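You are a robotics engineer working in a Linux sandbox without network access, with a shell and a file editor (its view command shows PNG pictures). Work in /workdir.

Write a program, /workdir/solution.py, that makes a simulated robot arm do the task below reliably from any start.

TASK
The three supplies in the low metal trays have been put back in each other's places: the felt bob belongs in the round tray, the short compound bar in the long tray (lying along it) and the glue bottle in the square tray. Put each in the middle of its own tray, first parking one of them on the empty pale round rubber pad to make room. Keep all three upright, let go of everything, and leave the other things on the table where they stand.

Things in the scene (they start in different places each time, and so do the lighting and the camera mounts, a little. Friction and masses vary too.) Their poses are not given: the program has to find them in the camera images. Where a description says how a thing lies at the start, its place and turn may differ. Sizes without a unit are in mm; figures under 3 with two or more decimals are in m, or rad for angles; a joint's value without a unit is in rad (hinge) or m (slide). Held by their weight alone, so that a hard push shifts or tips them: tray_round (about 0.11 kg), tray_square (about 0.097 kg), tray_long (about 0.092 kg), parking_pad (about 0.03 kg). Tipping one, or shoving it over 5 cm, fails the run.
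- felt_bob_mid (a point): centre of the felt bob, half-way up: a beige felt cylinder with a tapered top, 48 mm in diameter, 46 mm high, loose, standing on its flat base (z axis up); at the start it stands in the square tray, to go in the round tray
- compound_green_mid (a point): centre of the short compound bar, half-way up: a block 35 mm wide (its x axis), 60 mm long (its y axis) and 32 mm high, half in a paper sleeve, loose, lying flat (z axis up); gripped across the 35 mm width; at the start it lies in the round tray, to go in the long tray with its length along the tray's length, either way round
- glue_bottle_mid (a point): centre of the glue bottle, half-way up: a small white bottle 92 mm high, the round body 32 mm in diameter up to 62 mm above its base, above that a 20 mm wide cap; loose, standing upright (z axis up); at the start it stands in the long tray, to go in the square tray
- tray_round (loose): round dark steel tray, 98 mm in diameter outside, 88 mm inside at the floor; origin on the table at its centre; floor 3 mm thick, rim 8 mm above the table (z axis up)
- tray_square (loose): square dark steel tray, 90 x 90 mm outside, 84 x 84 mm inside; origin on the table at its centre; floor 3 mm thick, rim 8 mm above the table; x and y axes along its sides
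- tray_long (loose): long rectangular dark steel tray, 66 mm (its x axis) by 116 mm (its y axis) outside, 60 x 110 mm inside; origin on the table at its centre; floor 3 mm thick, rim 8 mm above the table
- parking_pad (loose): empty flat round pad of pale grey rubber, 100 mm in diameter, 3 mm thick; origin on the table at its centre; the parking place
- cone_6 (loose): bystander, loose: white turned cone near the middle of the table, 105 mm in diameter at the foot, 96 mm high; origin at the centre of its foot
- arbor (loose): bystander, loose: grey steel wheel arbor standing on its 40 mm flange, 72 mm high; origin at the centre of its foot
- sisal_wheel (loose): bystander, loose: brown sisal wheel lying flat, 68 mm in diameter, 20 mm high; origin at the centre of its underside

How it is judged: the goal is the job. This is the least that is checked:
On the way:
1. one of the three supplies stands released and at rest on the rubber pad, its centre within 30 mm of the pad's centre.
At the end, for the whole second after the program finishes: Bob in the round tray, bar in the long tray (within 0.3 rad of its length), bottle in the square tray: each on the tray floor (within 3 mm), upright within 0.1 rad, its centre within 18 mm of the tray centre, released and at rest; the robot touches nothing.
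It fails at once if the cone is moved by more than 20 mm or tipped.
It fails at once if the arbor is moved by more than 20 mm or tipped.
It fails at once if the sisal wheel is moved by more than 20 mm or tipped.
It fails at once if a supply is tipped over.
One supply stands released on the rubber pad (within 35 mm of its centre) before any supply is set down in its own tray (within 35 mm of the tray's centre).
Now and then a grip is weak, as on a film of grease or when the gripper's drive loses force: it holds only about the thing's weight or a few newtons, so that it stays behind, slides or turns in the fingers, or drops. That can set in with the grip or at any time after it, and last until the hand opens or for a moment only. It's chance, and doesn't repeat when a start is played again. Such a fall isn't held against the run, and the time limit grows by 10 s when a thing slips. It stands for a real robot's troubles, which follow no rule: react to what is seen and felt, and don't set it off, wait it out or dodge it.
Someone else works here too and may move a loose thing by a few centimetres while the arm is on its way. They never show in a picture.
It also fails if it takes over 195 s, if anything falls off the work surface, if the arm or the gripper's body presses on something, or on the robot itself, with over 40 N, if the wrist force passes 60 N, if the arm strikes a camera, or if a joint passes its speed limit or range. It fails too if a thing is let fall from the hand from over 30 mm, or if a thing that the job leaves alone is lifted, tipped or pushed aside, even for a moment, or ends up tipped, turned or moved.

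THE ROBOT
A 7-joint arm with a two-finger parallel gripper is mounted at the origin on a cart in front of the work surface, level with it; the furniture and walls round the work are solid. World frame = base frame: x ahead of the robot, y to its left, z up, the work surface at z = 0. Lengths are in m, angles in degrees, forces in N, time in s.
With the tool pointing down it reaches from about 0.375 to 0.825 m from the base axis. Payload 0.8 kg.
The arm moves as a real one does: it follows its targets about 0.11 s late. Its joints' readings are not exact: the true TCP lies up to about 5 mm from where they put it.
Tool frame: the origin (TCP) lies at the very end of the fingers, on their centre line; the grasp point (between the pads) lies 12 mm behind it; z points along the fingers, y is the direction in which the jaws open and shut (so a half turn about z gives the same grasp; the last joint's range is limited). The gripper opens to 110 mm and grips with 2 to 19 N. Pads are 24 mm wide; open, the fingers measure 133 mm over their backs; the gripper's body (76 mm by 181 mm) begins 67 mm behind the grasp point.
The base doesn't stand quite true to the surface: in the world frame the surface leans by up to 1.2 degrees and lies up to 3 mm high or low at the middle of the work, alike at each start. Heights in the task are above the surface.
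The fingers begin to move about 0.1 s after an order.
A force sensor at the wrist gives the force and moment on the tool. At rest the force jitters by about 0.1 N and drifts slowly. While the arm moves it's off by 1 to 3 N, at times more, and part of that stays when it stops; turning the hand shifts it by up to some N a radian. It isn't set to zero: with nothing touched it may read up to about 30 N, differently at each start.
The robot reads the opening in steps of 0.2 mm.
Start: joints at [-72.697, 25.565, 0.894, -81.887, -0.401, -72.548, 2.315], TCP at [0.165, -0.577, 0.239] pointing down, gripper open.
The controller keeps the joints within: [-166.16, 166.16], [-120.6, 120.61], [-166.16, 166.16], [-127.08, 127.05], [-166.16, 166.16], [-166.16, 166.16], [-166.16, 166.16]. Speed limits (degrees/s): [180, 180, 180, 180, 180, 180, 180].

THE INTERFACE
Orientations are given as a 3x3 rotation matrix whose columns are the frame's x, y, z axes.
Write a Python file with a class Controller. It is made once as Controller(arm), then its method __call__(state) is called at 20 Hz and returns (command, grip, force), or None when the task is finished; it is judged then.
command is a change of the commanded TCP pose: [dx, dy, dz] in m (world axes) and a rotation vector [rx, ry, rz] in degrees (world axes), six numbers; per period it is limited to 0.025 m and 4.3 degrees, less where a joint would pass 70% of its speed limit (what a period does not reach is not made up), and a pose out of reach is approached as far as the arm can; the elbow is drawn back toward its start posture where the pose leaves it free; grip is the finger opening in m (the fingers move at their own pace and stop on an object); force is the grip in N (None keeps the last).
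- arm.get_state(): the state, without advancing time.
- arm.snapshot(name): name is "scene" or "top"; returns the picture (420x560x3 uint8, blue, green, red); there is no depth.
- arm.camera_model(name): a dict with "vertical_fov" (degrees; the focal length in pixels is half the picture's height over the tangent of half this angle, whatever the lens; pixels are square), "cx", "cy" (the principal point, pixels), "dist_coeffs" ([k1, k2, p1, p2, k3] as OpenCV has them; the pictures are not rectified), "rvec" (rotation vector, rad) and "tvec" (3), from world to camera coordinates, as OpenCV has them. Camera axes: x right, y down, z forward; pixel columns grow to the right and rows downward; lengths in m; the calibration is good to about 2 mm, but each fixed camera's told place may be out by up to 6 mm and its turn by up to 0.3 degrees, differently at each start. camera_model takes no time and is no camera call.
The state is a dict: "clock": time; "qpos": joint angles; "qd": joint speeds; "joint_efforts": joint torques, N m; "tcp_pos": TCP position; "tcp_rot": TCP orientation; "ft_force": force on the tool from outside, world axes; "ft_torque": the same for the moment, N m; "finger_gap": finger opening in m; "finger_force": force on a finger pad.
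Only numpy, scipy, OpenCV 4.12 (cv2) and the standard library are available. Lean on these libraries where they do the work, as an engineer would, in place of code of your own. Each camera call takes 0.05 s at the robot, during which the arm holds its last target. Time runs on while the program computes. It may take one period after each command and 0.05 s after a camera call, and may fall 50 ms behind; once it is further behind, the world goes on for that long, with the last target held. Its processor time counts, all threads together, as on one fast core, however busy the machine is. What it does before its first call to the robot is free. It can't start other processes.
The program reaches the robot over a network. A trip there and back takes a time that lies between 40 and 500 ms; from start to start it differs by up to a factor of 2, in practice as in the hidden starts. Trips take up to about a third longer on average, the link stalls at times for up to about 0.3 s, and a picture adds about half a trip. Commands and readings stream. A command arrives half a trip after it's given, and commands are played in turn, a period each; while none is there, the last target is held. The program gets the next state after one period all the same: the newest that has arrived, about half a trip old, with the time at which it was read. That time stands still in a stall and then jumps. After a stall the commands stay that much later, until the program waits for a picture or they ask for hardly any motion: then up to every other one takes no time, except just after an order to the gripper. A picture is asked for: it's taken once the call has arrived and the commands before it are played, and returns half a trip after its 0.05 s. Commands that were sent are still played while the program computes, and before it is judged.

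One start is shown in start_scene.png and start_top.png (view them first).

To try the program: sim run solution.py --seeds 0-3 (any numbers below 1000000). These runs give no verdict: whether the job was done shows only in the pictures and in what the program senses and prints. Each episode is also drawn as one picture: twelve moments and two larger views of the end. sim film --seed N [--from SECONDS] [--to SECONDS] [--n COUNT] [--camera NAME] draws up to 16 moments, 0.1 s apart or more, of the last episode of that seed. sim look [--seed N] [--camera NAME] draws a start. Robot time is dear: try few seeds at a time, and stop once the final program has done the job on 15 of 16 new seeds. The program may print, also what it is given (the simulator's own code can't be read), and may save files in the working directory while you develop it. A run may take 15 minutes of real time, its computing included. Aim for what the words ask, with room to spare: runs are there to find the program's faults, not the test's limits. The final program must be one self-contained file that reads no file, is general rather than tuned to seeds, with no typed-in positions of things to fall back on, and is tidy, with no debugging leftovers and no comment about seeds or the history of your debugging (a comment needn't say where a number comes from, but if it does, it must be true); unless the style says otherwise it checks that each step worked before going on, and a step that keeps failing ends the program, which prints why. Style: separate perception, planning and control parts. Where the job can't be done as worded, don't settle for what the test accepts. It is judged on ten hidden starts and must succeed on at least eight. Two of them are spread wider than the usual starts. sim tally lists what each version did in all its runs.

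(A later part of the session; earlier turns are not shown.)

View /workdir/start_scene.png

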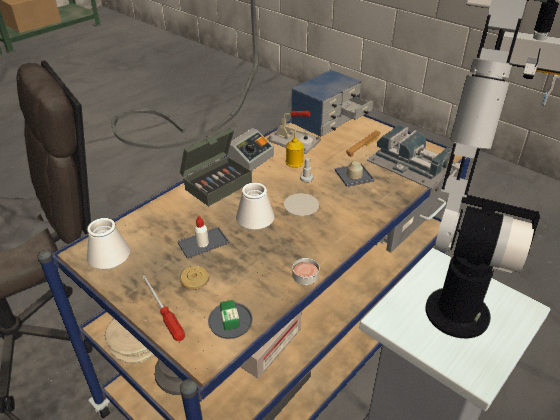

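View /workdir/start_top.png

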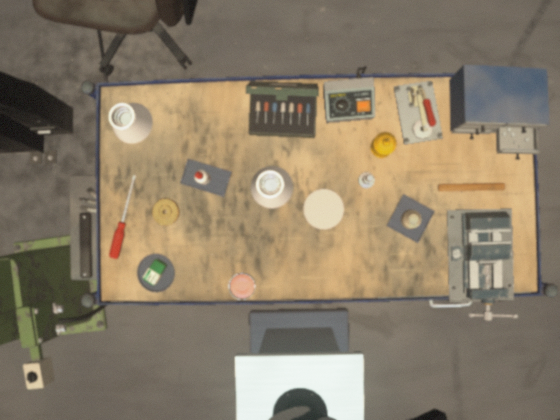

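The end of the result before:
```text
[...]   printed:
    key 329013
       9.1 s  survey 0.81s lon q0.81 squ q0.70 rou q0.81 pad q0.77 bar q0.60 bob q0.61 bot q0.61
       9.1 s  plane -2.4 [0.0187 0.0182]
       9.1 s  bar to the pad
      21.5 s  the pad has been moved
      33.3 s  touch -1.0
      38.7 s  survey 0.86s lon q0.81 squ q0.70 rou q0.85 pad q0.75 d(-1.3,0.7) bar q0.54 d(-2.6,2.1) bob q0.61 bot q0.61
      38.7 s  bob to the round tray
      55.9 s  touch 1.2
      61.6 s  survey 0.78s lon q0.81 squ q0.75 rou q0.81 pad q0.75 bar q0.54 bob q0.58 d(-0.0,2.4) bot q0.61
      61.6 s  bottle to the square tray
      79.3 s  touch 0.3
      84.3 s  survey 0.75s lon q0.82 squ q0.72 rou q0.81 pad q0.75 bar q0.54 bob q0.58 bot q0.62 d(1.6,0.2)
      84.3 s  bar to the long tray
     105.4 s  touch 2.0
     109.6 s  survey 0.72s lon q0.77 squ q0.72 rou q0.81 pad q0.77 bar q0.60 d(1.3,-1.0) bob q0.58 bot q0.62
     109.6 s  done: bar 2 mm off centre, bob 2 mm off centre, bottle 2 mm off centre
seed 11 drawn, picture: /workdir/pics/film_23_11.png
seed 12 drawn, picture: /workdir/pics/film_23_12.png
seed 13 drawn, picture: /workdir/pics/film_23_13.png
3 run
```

```bash
cd /workdir; cat > dev/tr.py <<'E'
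import pickle,sys,glob,os,numpy as np
f=max(glob.glob(f'data/r{sys.argv[1]}_*'),key=os.path.getmtime);d=pickle.load(open(f,'rb'));a,b=map(float,sys.argv[2:4]);k=int(sys.argv[4]) if len(sys.argv)>4 else 2
for s,p,o,F in d['log'][::k]:
    if a<=s['clock']<=b: print('%.2f cmd'%s['clock'],(p*1e3).round(1),'tcp',(s['tcp_pos']*1e3).round(1),'F',s['ft_force'].round(1),'T',s['ft_torque'].round(2),'gap %.1f/%.0f ff %.1f/%.0f qd %.2f'%(s['finger_gap']*1e3,o*1e3,s['finger_force'],F,abs(s['qd']).max()))
E
python3 dev/tr.py 44093 13 27.5 3; echo; python3 dev/tr.py 44093 47 53 3
```

```text
Traceback (most recent call last):
  File "/workdir/dev/tr.py", line 2, in <module>
    f=max(glob.glob(f'data/r{sys.argv[1]}_*'),key=os.path.getmtime);d=pickle.load(open(f,'rb'));a,b=map(float,sys.argv[2:4]);k=int(sys.argv[4]) if len(sys.argv)>4 else 2
                                                                      ~~~~~~~~~~~^^^^^^^^^^^^^^
ModuleNotFoundError: No module named 'program'
Traceback (most recent call last):
  File "/workdir/dev/tr.py", line 2, in <module>
    f=max(glob.glob(f'data/r{sys.argv[1]}_*'),key=os.path.getmtime);d=pickle.load(open(f,'rb'));a,b=map(float,sys.argv[2:4]);k=int(sys.argv[4]) if len(sys.argv)>4 else 2
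                                                                      ~~~~~~~~~~~^^^^^^^^^^^^^^
ModuleNotFoundError: No module named 'program'
```

```bash
cd /workdir; ln -s lib.py dev/program.py; python3 dev/tr.py 44093 13 27.5 3; echo; python3 dev/tr.py 44093 47 53 3
```

```text
13.79 cmd [ 566.4 -288.6   48.4] tcp [ 565.9 -288.6   50.1] F [ 5.9 12.2 -3. ] T [-0.62  0.21 -0.41] gap 75.1/75 ff 0.0/15 qd 0.05
13.93 cmd [ 566.4 -288.6   42.1] tcp [ 565.9 -288.6   50. ] F [ 6.1 12.3 -2.7] T [-0.62  0.2  -0.42] gap 75.1/75 ff 0.0/15 qd 0.08
14.08 cmd [ 566.4 -288.6   33.2] tcp [ 565.8 -288.7   49.7] F [ 6.5 12.1 -2.8] T [-0.62  0.21 -0.42] gap 75.1/75 ff 0.0/15 qd 1.71
14.23 cmd [ 566.4 -288.6   24.2] tcp [ 566.2 -289.    47.2] F [ 7.1 11.9 -2.8] T [-0.62  0.21 -0.41] gap 75.1/75 ff 0.0/15 qd 3.97
14.38 cmd [ 566.4 -288.6   16.2] tcp [ 567.6 -289.6   40.5] F [ 5.9 11.8 -2.6] T [-0.6   0.23 -0.43] gap 75.1/75 ff 0.0/15 qd 5.92
14.53 cmd [ 566.4 -288.6   12.9] tcp [ 568.9 -290.2   32.3] F [ 6.7 12.5 -2.9] T [-0.62  0.2  -0.42] gap 75.1/75 ff 0.0/15 qd 6.05
14.69 cmd [ 566.4 -288.6   12.7] tcp [ 567.5 -289.5   22. ] F [ 5.8 12.7 -3.5] T [-0.61  0.23 -0.42] gap 75.1/75 ff 0.0/15 qd 5.50
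14.83 cmd [ 566.4 -288.6   12.7] tcp [ 566.7 -289.1   15.4] F [ 6.4 12.1 -2.6] T [-0.59  0.23 -0.42] gap 75.1/75 ff 0.0/15 qd 2.79
15.97 cmd [ 566.4 -288.6   12.7] tcp [ 566.1 -288.8   13.2] F [ 5.8 11.9 -3.1] T [-0.61  0.21 -0.41] gap 75.1/0 ff 0.0/15 qd 0.02
16.11 cmd [ 566.4 -288.6   12.7] tcp [ 566.1 -288.8   13.2] F [ 6.  12.  -2.9] T [-0.61  0.19 -0.43] gap 75.1/0 ff 0.0/15 qd 0.03
16.27 cmd [ 566.4 -288.6   12.7] tcp [ 565.9 -288.8   13.1] F [ 6.  11.8 -2.8] T [-0.61  0.21 -0.42] gap 70.2/0 ff 0.0/15 qd 0.94
16.43 cmd [ 566.4 -288.6   12.7] tcp [ 565.6 -288.7   12.9] F [ 6.2 11.7 -3.1] T [-0.59  0.21 -0.43] gap 49.2/0 ff 0.0/15 qd 1.05
16.57 cmd [ 566.4 -288.6   12.7] tcp [ 565.5 -288.5   12.9] F [ 6.1 12.2 -1.8] T [-0.56  0.24 -0.41] gap 34.0/0 ff 14.9/15 qd 1.07
16.72 cmd [ 566.4 -288.6   13.2] tcp [ 565.4 -288.5   12.9] F [ 6.  12.1 -1.7] T [-0.58  0.27 -0.42] gap 34.0/0 ff 15.0/15 qd 1.01
16.87 cmd [ 566.4 -288.6   18.4] tcp [ 565.5 -288.5   12.9] F [ 5.6 12.2 -1.8] T [-0.55  0.34 -0.42] gap 34.0/0 ff 14.9/15 qd 0.80
17.02 cmd [ 566.4 -288.6   27.9] tcp [ 565.8 -288.7   12.9] F [ 5.9 12.2 -3.4] T [-0.58  0.3  -0.43] gap 34.0/0 ff 14.9/15 qd 0.79
17.16 cmd [ 566.4 -288.6   33.2] tcp [ 565.5 -288.3   13.1] F [ 6.  11.7 -5.5] T [-0.61  0.19 -0.41] gap 34.0/0 ff 14.9/15 qd 2.65
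17.32 cmd [ 566.4 -288.6   33.7] tcp [ 564.7 -287.9   17.8] F [ 5.9 12.7 -6.2] T [-0.6   0.22 -0.4 ] gap 34.0/0 ff 14.9/15 qd 6.12
17.47 cmd [ 565.3 -288.2   33.7] tcp [ 566.2 -288.8   29. ] F [ 5.3 11.9 -4.8] T [-0.61  0.2  -0.4 ] gap 34.0/0 ff 14.9/15 qd 4.67
17.62 cmd [ 557.7 -285.6   33.7] tcp [ 566.6 -289.1   33.9] F [ 6.2 11.9 -5.2] T [-0.6   0.21 -0.43] gap 34.0/0 ff 14.9/15 qd 0.94
17.77 cmd [ 541.5 -279.3   33.6] tcp [ 566.3 -288.9   34.2] F [ 6.  11.7 -5.5] T [-0.59  0.2  -0.42] gap 34.0/0 ff 14.9/15 qd 0.89
17.93 cmd [ 521.  -270.9   33.6] tcp [ 566.6 -289.5   36.4] F [ 6.5 11.5 -4.2] T [-0.65  0.11 -0.4 ] gap 34.0/0 ff 14.9/15 qd 5.72
18.07 cmd [ 501.1 -261.    33.6] tcp [ 555.9 -285.4   35.9] F [ 5.8 11.9 -5.3] T [-0.62  0.17 -0.41] gap 34.0/0 ff 14.9/15 qd 19.79
18.23 cmd [ 484.2 -247.3   33.7] tcp [ 536.  -277.7   35.5] F [ 7.4 12.1 -4.2] T [-0.61  0.22 -0.42] gap 34.0/0 ff 14.9/15 qd 24.09
18.37 cmd [ 471.4 -229.4   33.8] tcp [ 516.8 -269.5   35.7] F [ 7.2 12.5 -5.7] T [-0.6   0.23 -0.4 ] gap 34.0/0 ff 14.9/15 qd 24.27
18.51 cmd [ 462.3 -209.1   34. ] tcp [ 498.5 -259.4   35.7] F [ 6.6 11.7 -6.7] T [-0.61  0.24 -0.38] gap 34.0/0 ff 14.9/15 qd 22.96
18.67 cmd [ 457.4 -187.6   34.2] tcp [ 481.7 -243.9   35.8] F [ 5.6 11.7 -6. ] T [-0.62  0.23 -0.37] gap 34.0/0 ff 14.9/15 qd 20.53
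18.82 cmd [ 457.7 -165.5   34.4] tcp [ 469.4 -224.    36. ] F [ 5.9 13.6 -4.4] T [-0.61  0.25 -0.36] gap 34.0/0 ff 14.9/15 qd 20.93
18.96 cmd [ 460.8 -143.4   34.7] tcp [ 462.3 -205.5   36.1] F [ 6.7 12.2 -5.4] T [-0.59  0.26 -0.33] gap 34.0/0 ff 14.9/15 qd 23.91
19.12 cmd [ 463.1 -121.1   35. ] tcp [ 458.5 -182.5   36.3] F [ 4.8 11.3 -4.4] T [-0.61  0.24 -0.33] gap 34.0/0 ff 14.9/15 qd 27.33
19.27 cmd [463.7 -98.6  35.2] tcp [ 460.  -159.1   36.6] F [ 5.6 11.2 -6.2] T [-0.58  0.23 -0.29] gap 34.0/0 ff 14.9/15 qd 29.13
19.43 cmd [464.2 -76.2  35.5] tcp [ 463.2 -136.8   36.8] F [ 7.3 11.7 -4.3] T [-0.59  0.21 -0.28] gap 34.0/0 ff 14.9/15 qd 29.57
19.57 cmd [466.2 -53.8  35.8] tcp [ 464.8 -115.6   37.1] F [ 5.6 10.5 -4.5] T [-0.59  0.24 -0.27] gap 34.0/0 ff 14.9/15 qd 29.55
19.72 cmd [470.2 -31.8  36. ] tcp [465.3 -93.1  37.3] F [ 6.2 10.9 -4.9] T [-0.59  0.23 -0.25] gap 34.0/0 ff 14.9/15 qd 29.86
19.88 cmd [476.  -10.1  36.3] tcp [466.2 -69.3  37.6] F [ 5. 11. -6.] T [-0.59  0.23 -0.24] gap 34.0/0 ff 14.9/15 qd 30.41
20.02 cmd [483.5  11.   36.6] tcp [468.2 -48.2  37.8] F [ 6.8 12.7 -4.7] T [-0.6   0.22 -0.22] gap 34.0/0 ff 14.9/15 qd 30.63
20.18 cmd [492.8  31.5  36.9] tcp [469.6 -25.   38.3] F [ 5.4 11.1 -4.6] T [-0.6   0.28 -0.21] gap 34.0/0 ff 14.9/15 qd 30.43
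20.32 cmd [502.7  51.7  37.2] tcp [475.5  -4.8  39. ] F [ 5.2 11.4 -4.7] T [-0.61  0.25 -0.19] gap 34.0/0 ff 14.9/15 qd 29.80
20.48 cmd [512.6  71.9  37.4] tcp [484.   17.2  39.3] F [ 5.7 11.7 -4.7] T [-0.6   0.24 -0.16] gap 34.0/0 ff 14.9/15 qd 28.81
20.60 cmd [522.5  91.6  37.7] tcp [491.9  34.1  39.6] F [ 5.5 11.7 -5.6] T [-0.62  0.25 -0.14] gap 34.0/0 ff 14.9/15 qd 28.20
20.76 cmd [530.9 106.8  37.9] tcp [502.4  55.3  39.9] F [ 5.7 10.  -4.9] T [-0.6   0.24 -0.11] gap 34.0/0 ff 14.9/15 qd 27.64
20.92 cmd [535.  113.5  38. ] tcp [512.9  76.2  40.3] F [ 4.5 12.9 -4.6] T [-0.59  0.24 -0.12] gap 34.0/0 ff 14.9/15 qd 26.86
21.07 cmd [535.7 114.5  38.1] tcp [522.7  94.4  40.6] F [ 5.1 12.3 -3.9] T [-0.59  0.21 -0.09] gap 34.0/0 ff 14.9/15 qd 22.20
21.22 cmd [535.7 114.5  38.1] tcp [530.4 106.3  40.9] F [ 4.8 11.8 -4.7] T [-0.55  0.23 -0.09] gap 34.0/0 ff 14.9/15 qd 12.48
22.19 cmd [535.7 114.5  38.1] tcp [535.6 114.1  38.8] F [ 4.9 11.6 -5.3] T [-0.62  0.24 -0.09] gap 34.0/0 ff 14.9/15 qd 0.07
22.34 cmd [535.7 114.5  38.1] tcp [535.7 114.1  38.8] F [ 5.  11.6 -5.2] T [-0.63  0.24 -0.08] gap 34.0/0 ff 14.9/15 qd 0.03
22.49 cmd [535.7 114.5  38.1] tcp [535.7 114.1  38.7] F [ 5.  11.7 -5.3] T [-0.62  0.26 -0.08] gap 34.0/0 ff 14.9/15 qd 1.01
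22.63 cmd [535.7 114.5  38.1] tcp [535.9 114.2  38.6] F [ 5.  11.6 -5.4] T [-0.6   0.24 -0.08] gap 34.0/0 ff 14.9/8 qd 1.50
22.77 cmd [535.7 114.5  38.1] tcp [536.1 114.2  38.4] F [ 4.9 11.3 -5.2] T [-0.61  0.23 -0.07] gap 34.0/0 ff 14.9/8 qd 1.33
22.94 cmd [535.7 114.5  38.1] tcp [536.5 114.3  38.2] F [ 5.1 11.6 -5.1] T [-0.59  0.24 -0.08] gap 34.0/0 ff 8.0/8 qd 1.29
23.09 cmd [535.7 114.5  38.1] tcp [536.8 114.4  38. ] F [ 4.8 11.5 -5.1] T [-0.59  0.24 -0.07] gap 34.0/0 ff 8.0/8 qd 1.30
23.24 cmd [535.7 114.5  38.1] tcp [537.4 114.6  38.8] F [ 5.  11.9 -5.2] T [-0.6   0.24 -0.08] gap 34.0/0 ff 8.0/8 qd 1.16
23.39 cmd [535.7 114.5  38.1] tcp [536.8 114.4  39. ] F [ 4.7 11.4 -5. ] T [-0.63  0.26 -0.07] gap 34.0/0 ff 8.0/8 qd 1.20
23.53 cmd [535.7 114.5  38.1] tcp [536.1 114.2  38.9] F [ 5.3 11.4 -5.2] T [-0.6   0.25 -0.09] gap 34.0/0 ff 8.0/8 qd 1.11
23.68 cmd [535.7 114.5  38.1] tcp [535.9 114.2  38.9] F [ 5.1 11.2 -5.3] T [-0.59  0.25 -0.08] gap 34.0/0 ff 8.0/8 qd 1.03
23.82 cmd [535.7 114.5  38.1] tcp [535.8 114.1  38.8] F [ 5.3 11.6 -5.4] T [-0.61  0.26 -0.08] gap 34.0/0 ff 8.0/8 qd 0.95
23.98 cmd [535.7 114.5  38.1] tcp [535.7 114.1  38.8] F [ 5.  11.7 -5.4] T [-0.62  0.26 -0.08] gap 34.0/0 ff 8.0/8 qd 0.89
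24.14 cmd [535.7 114.5  38.1] tcp [535.7 114.1  38.8] F [ 5.3 11.6 -5.4] T [-0.61  0.26 -0.08] gap 34.0/0 ff 8.0/8 qd 0.87
24.29 cmd [535.7 114.5  38.1] tcp [535.7 114.1  38.8] F [ 5.4 11.6 -5.4] T [-0.62  0.25 -0.07] gap 34.0/0 ff 8.0/8 qd 0.80
24.44 cmd [535.7 114.5  38.1] tcp [535.7 114.1  38.8] F [ 5.3 11.6 -5.6] T [-0.62  0.27 -0.09] gap 34.0/0 ff 8.0/8 qd 0.81
24.58 cmd [535.7 114.5  38.1] tcp [535.7 114.1  38.8] F [ 5.5 11.6 -5.4] T [-0.63  0.26 -0.08] gap 34.0/0 ff 8.0/8 qd 0.75
24.73 cmd [535.7 114.5  36.7] tcp [535.7 114.1  38.8] F [ 5.5 11.6 -5.5] T [-0.61  0.25 -0.08] gap 34.0/0 ff 8.0/8 qd 0.72
24.88 cmd [535.7 114.5  34.6] tcp [535.7 114.1  38.8] F [ 5.3 11.6 -5.4] T [-0.61  0.26 -0.08] gap 34.0/0 ff 8.0/8 qd 0.67
25.03 cmd [535.7 114.5  32.5] tcp [535.8 114.1  38.7] F [ 5.4 11.5 -5.5] T [-0.62  0.26 -0.09] gap 34.0/0 ff 8.0/8 qd 0.99
25.19 cmd [535.7 114.5  30.4] tcp [536.2 114.3  38.2] F [ 5.2 11.8 -5.7] T [-0.61  0.25 -0.08] gap 34.0/0 ff 8.0/8 qd 1.61
25.32 cmd [535.7 114.5  28.3] tcp [536.6 114.4  37.2] F [ 5.5 11.4 -5.1] T [-0.61  0.23 -0.06] gap 34.0/0 ff 8.0/8 qd 1.66
25.48 cmd [535.7 114.5  26.2] tcp [536.1 114.2  33.8] F [ 4.8 11.2 -4.7] T [-0.61  0.24 -0.09] gap 34.0/0 ff 8.0/8 qd 1.95
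25.63 cmd [535.7 114.5  24.3] tcp [535.8 114.2  30.9] F [ 5.3 11.6 -4.7] T [-0.62  0.24 -0.07] gap 34.0/0 ff 8.0/8 qd 1.68
25.79 cmd [535.7 114.5  22.8] tcp [535.8 114.1  28.4] F [ 4.9 12.2 -5. ] T [-0.62  0.23 -0.06] gap 34.0/0 ff 8.0/8 qd 1.67
25.94 cmd [535.7 114.5  22.7] tcp [535.8 114.1  26.3] F [ 4.9 12.1 -2.8] T [-0.59  0.28 -0.06] gap 34.0/0 ff 8.0/8 qd 1.10
26.09 cmd [535.7 114.5  25.5] tcp [536.6 114.1  25.3] F [ 5.7 11.8 -1.6] T [-0.6   0.28 -0.09] gap 34.0/0 ff 8.0/8 qd 1.60
26.24 cmd [535.7 114.5  25.5] tcp [537.2 114.1  24.7] F [ 4.4 11.2  5. ] T [-0.5   0.47 -0.06] gap 34.0/75 ff 8.0/8 qd 0.30
26.39 cmd [535.7 114.5  25.5] tcp [537.1 114.1  24.7] F [ 6.2 11.7  4.1] T [-0.43  0.13 -0.09] gap 34.0/75 ff 8.0/8 qd 0.52
26.54 cmd [535.7 114.5  25.5] tcp [535.7 113.9  24.3] F [ 5.3 11.4 -2. ] T [-0.59  0.27 -0.09] gap 37.1/75 ff 0.0/8 qd 0.86
26.68 cmd [535.7 114.5  25.5] tcp [535. 114.  24.] F [ 5.1 11.6 -2.6] T [-0.59  0.26 -0.07] gap 53.9/75 ff 0.0/8 qd 0.37
26.83 cmd [535.7 114.5  25.5] tcp [535.3 114.   24.7] F [ 5.3 11.2 -2.6] T [-0.62  0.24 -0.07] gap 73.0/75 ff 0.0/8 qd 0.86
26.98 cmd [535.7 114.5  32. ] tcp [535.6 114.1  25.7] F [ 5.2 11.6 -3. ] T [-0.62  0.24 -0.07] gap 74.9/75 ff 0.0/8 qd 0.53
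27.13 cmd [535.7 114.5  48.5] tcp [535.8 114.2  26.1] F [ 5.1 11.8 -2.9] T [-0.64  0.24 -0.09] gap 75.1/75 ff 0.0/8 qd 0.29
27.28 cmd [535.7 114.5  54.1] tcp [535.5 114.1  27. ] F [ 5.5 11.4 -3.5] T [-0.63  0.24 -0.07] gap 75.1/75 ff 0.0/8 qd 3.65
27.43 cmd [535.7 114.5  61.8] tcp [532.4 113.3  36. ] F [ 4.7 12.  -2.9] T [-0.6   0.24 -0.06] gap 75.1/75 ff 0.0/8 qd 12.12

47.10 cmd [ 565.7 -286.9   31.7] tcp [ 565.7 -287.3   32.4] F [ 6.  12.1 -3.3] T [-0.59  0.21 -0.43] gap 44.4/0 ff 8.0/8 qd 1.62
47.27 cmd [ 565.7 -286.9   31.7] tcp [ 565.7 -287.3   32.4] F [ 6.  12.1 -3.3] T [-0.59  0.21 -0.43] gap 44.4/0 ff 8.0/8 qd 1.48
47.40 cmd [ 565.7 -286.9   31.7] tcp [ 565.7 -287.3   32.4] F [ 6.1 12.  -3.4] T [-0.6   0.21 -0.44] gap 44.4/0 ff 8.0/8 qd 1.43
47.56 cmd [ 565.7 -286.9   31.7] tcp [ 565.7 -287.3   32.4] F [ 6.  12.  -3.3] T [-0.6   0.21 -0.43] gap 44.4/0 ff 8.0/8 qd 1.32
47.72 cmd [ 565.7 -286.9   31.7] tcp [ 565.7 -287.3   32.4] F [ 6.1 11.9 -3.3] T [-0.61  0.19 -0.43] gap 44.4/0 ff 8.0/8 qd 1.24
47.86 cmd [ 565.7 -286.9   31.7] tcp [ 565.7 -287.3   32.4] F [ 6.  11.9 -3.4] T [-0.6   0.2  -0.43] gap 44.4/0 ff 8.0/8 qd 1.20
47.99 cmd [ 565.7 -286.9   31.7] tcp [ 565.7 -287.3   32.4] F [ 6.1 11.9 -3.3] T [-0.62  0.2  -0.44] gap 44.4/0 ff 8.0/8 qd 1.15
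48.16 cmd [ 565.7 -286.9   31.7] tcp [ 565.7 -287.3   32.4] F [ 6.  11.9 -3.3] T [-0.6   0.2  -0.43] gap 44.4/0 ff 8.0/8 qd 1.04
48.31 cmd [ 565.7 -286.9   31.7] tcp [ 565.7 -287.3   32.4] F [ 6.1 12.  -3.2] T [-0.6   0.2  -0.44] gap 44.4/0 ff 8.0/8 qd 1.02
48.47 cmd [ 565.7 -286.9   31.7] tcp [ 565.7 -287.3   32.4] F [ 6.1 12.  -3.4] T [-0.6   0.2  -0.44] gap 44.4/0 ff 8.0/8 qd 0.71
48.61 cmd [ 565.7 -286.9   30.3] tcp [ 565.7 -287.3   32.4] F [ 5.9 12.  -3.3] T [-0.6   0.21 -0.43] gap 44.4/0 ff 8.0/8 qd 0.96
48.76 cmd [ 565.7 -286.9   28.2] tcp [ 565.7 -287.3   32.4] F [ 6.1 11.9 -3.1] T [-0.61  0.21 -0.43] gap 44.4/0 ff 8.0/8 qd 0.85
48.92 cmd [ 565.7 -286.9   26.1] tcp [ 565.7 -287.3   32.4] F [ 6.  12.  -3.2] T [-0.59  0.2  -0.42] gap 44.4/0 ff 8.0/8 qd 0.85
49.06 cmd [ 565.7 -286.9   24. ] tcp [ 565.5 -287.2   31.1] F [ 6.2 12.  -3.5] T [-0.62  0.2  -0.44] gap 44.4/0 ff 8.0/8 qd 1.71
49.20 cmd [ 565.7 -286.9   21.9] tcp [ 565.9 -287.4   29.2] F [ 6.5 12.  -3.9] T [-0.61  0.22 -0.44] gap 44.4/0 ff 8.0/8 qd 1.48
49.37 cmd [ 565.7 -286.9   19.8] tcp [ 566.3 -287.6   27.1] F [ 6.4 12.6 -3.2] T [-0.6   0.22 -0.45] gap 44.4/0 ff 8.0/8 qd 1.48
49.51 cmd [ 565.7 -286.9   17.9] tcp [ 566.6 -287.7   25.3] F [ 6.4 12.5 -3.6] T [-0.61  0.23 -0.44] gap 44.4/0 ff 8.0/8 qd 1.48
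49.66 cmd [ 565.7 -286.9   16.4] tcp [ 566.9 -287.9   23.4] F [ 5.7 12.3 -2.5] T [-0.61  0.21 -0.43] gap 44.4/0 ff 8.0/8 qd 1.51
49.82 cmd [ 565.7 -286.9   15.2] tcp [ 567.2 -288.    21.4] F [ 5.9 12.4 -3.2] T [-0.59  0.21 -0.44] gap 44.4/0 ff 8.0/8 qd 1.37
49.96 cmd [ 565.7 -286.9   14.3] tcp [ 567.2 -288.    19.6] F [ 6.  11.5 -2.8] T [-0.6   0.21 -0.44] gap 44.4/0 ff 8.0/8 qd 1.05
50.11 cmd [ 565.7 -286.9   13.5] tcp [ 566.3 -287.6   17.5] F [ 5.7 12.  -3.6] T [-0.6   0.21 -0.44] gap 44.4/0 ff 8.0/8 qd 0.98
50.27 cmd [ 565.7 -286.9   12.7] tcp [ 565.9 -287.4   16. ] F [ 5.9 11.9 -3.3] T [-0.62  0.21 -0.42] gap 44.4/0 ff 8.0/8 qd 0.63
50.41 cmd [ 565.7 -286.9   12. ] tcp [ 565.8 -287.3   15.1] F [ 6.2 12.3 -3.3] T [-0.61  0.21 -0.44] gap 44.4/0 ff 8.0/8 qd 0.50
50.54 cmd [ 565.7 -286.9   11.2] tcp [ 565.8 -287.3   14.3] F [ 6.4 12.2 -3. ] T [-0.61  0.2  -0.43] gap 44.4/0 ff 8.0/8 qd 0.46
50.70 cmd [ 565.7 -286.9   10.5] tcp [ 565.7 -287.3   13.5] F [ 6.  12.  -3.2] T [-0.6   0.21 -0.43] gap 44.4/0 ff 8.0/8 qd 0.53
50.87 cmd [ 565.7 -286.9    9.7] tcp [ 565.7 -287.3   12.7] F [ 6.3 12.  -3. ] T [-0.6   0.2  -0.43] gap 44.4/0 ff 8.0/8 qd 0.44
51.01 cmd [ 565.7 -286.9    9. ] tcp [ 565.7 -287.3   12. ] F [ 5.9 12.  -3.1] T [-0.6   0.2  -0.43] gap 44.4/0 ff 8.0/8 qd 0.57
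51.16 cmd [ 565.7 -286.9    8.2] tcp [ 565.7 -287.3   11.2] F [ 6.2 11.9 -3.3] T [-0.6   0.2  -0.44] gap 44.4/0 ff 8.0/8 qd 0.53
51.31 cmd [ 565.7 -286.9    7.5] tcp [ 565.7 -287.3   10.5] F [ 6.  11.7 -3.2] T [-0.6   0.21 -0.44] gap 44.4/0 ff 8.0/8 qd 0.53
51.47 cmd [ 565.7 -286.9    6.7] tcp [ 565.7 -287.3    9.7] F [ 6.2 11.9 -3.3] T [-0.61  0.22 -0.43] gap 44.4/0 ff 8.0/8 qd 0.52
51.61 cmd [ 565.7 -286.9    6. ] tcp [ 565.7 -287.3    9. ] F [ 5.9 12.2 -3.2] T [-0.6   0.22 -0.44] gap 44.4/0 ff 8.0/8 qd 0.53
51.76 cmd [ 565.7 -286.9    5.2] tcp [ 565.7 -287.4    8.3] F [ 5.6 11.9 -2.3] T [-0.61  0.24 -0.44] gap 44.4/0 ff 8.0/8 qd 0.41
51.92 cmd [ 565.7 -286.9    6.9] tcp [ 565.7 -287.6    8.1] F [ 5.  12.7  1.1] T [-0.5   0.36 -0.43] gap 44.4/0 ff 8.1/8 qd 0.35
52.07 cmd [ 565.7 -286.9    7.3] tcp [ 565.8 -287.7    7.9] F [ 4.2 13.2  4.5] T [-0.42  0.51 -0.45] gap 44.4/88 ff 8.2/8 qd 0.29
52.21 cmd [ 565.7 -286.9    7.3] tcp [ 565.9 -287.7    7.9] F [ 3.9 13.4  6.2] T [-0.39  0.55 -0.46] gap 44.4/88 ff 8.3/8 qd 0.28
52.34 cmd [ 565.7 -286.9    7.3] tcp [ 565.9 -287.7    7.9] F [ 4.5 13.2  5.7] T [-0.44  0.46 -0.45] gap 44.4/88 ff 8.3/8 qd 0.21
52.51 cmd [ 565.7 -286.9    7.3] tcp [ 565.7 -287.3    7.5] F [ 6.3 11.9 -3. ] T [-0.61  0.21 -0.44] gap 53.4/88 ff 0.0/8 qd 0.19
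52.65 cmd [ 565.7 -286.9    7.3] tcp [ 565.5 -286.9    7.5] F [ 6.  12.  -2.6] T [-0.61  0.2  -0.44] gap 72.6/88 ff 0.0/8 qd 0.41
52.82 cmd [ 565.7 -286.9    7.8] tcp [ 565.3 -286.9    7.5] F [ 6.1 12.2 -2.9] T [-0.62  0.24 -0.45] gap 87.3/88 ff 0.0/8 qd 0.48
52.97 cmd [ 565.7 -286.9   19.3] tcp [ 565.1 -287.1    7.5] F [ 6.1 11.9 -2.9] T [-0.62  0.21 -0.43] gap 88.0/88 ff 0.0/8 qd 0.26
```

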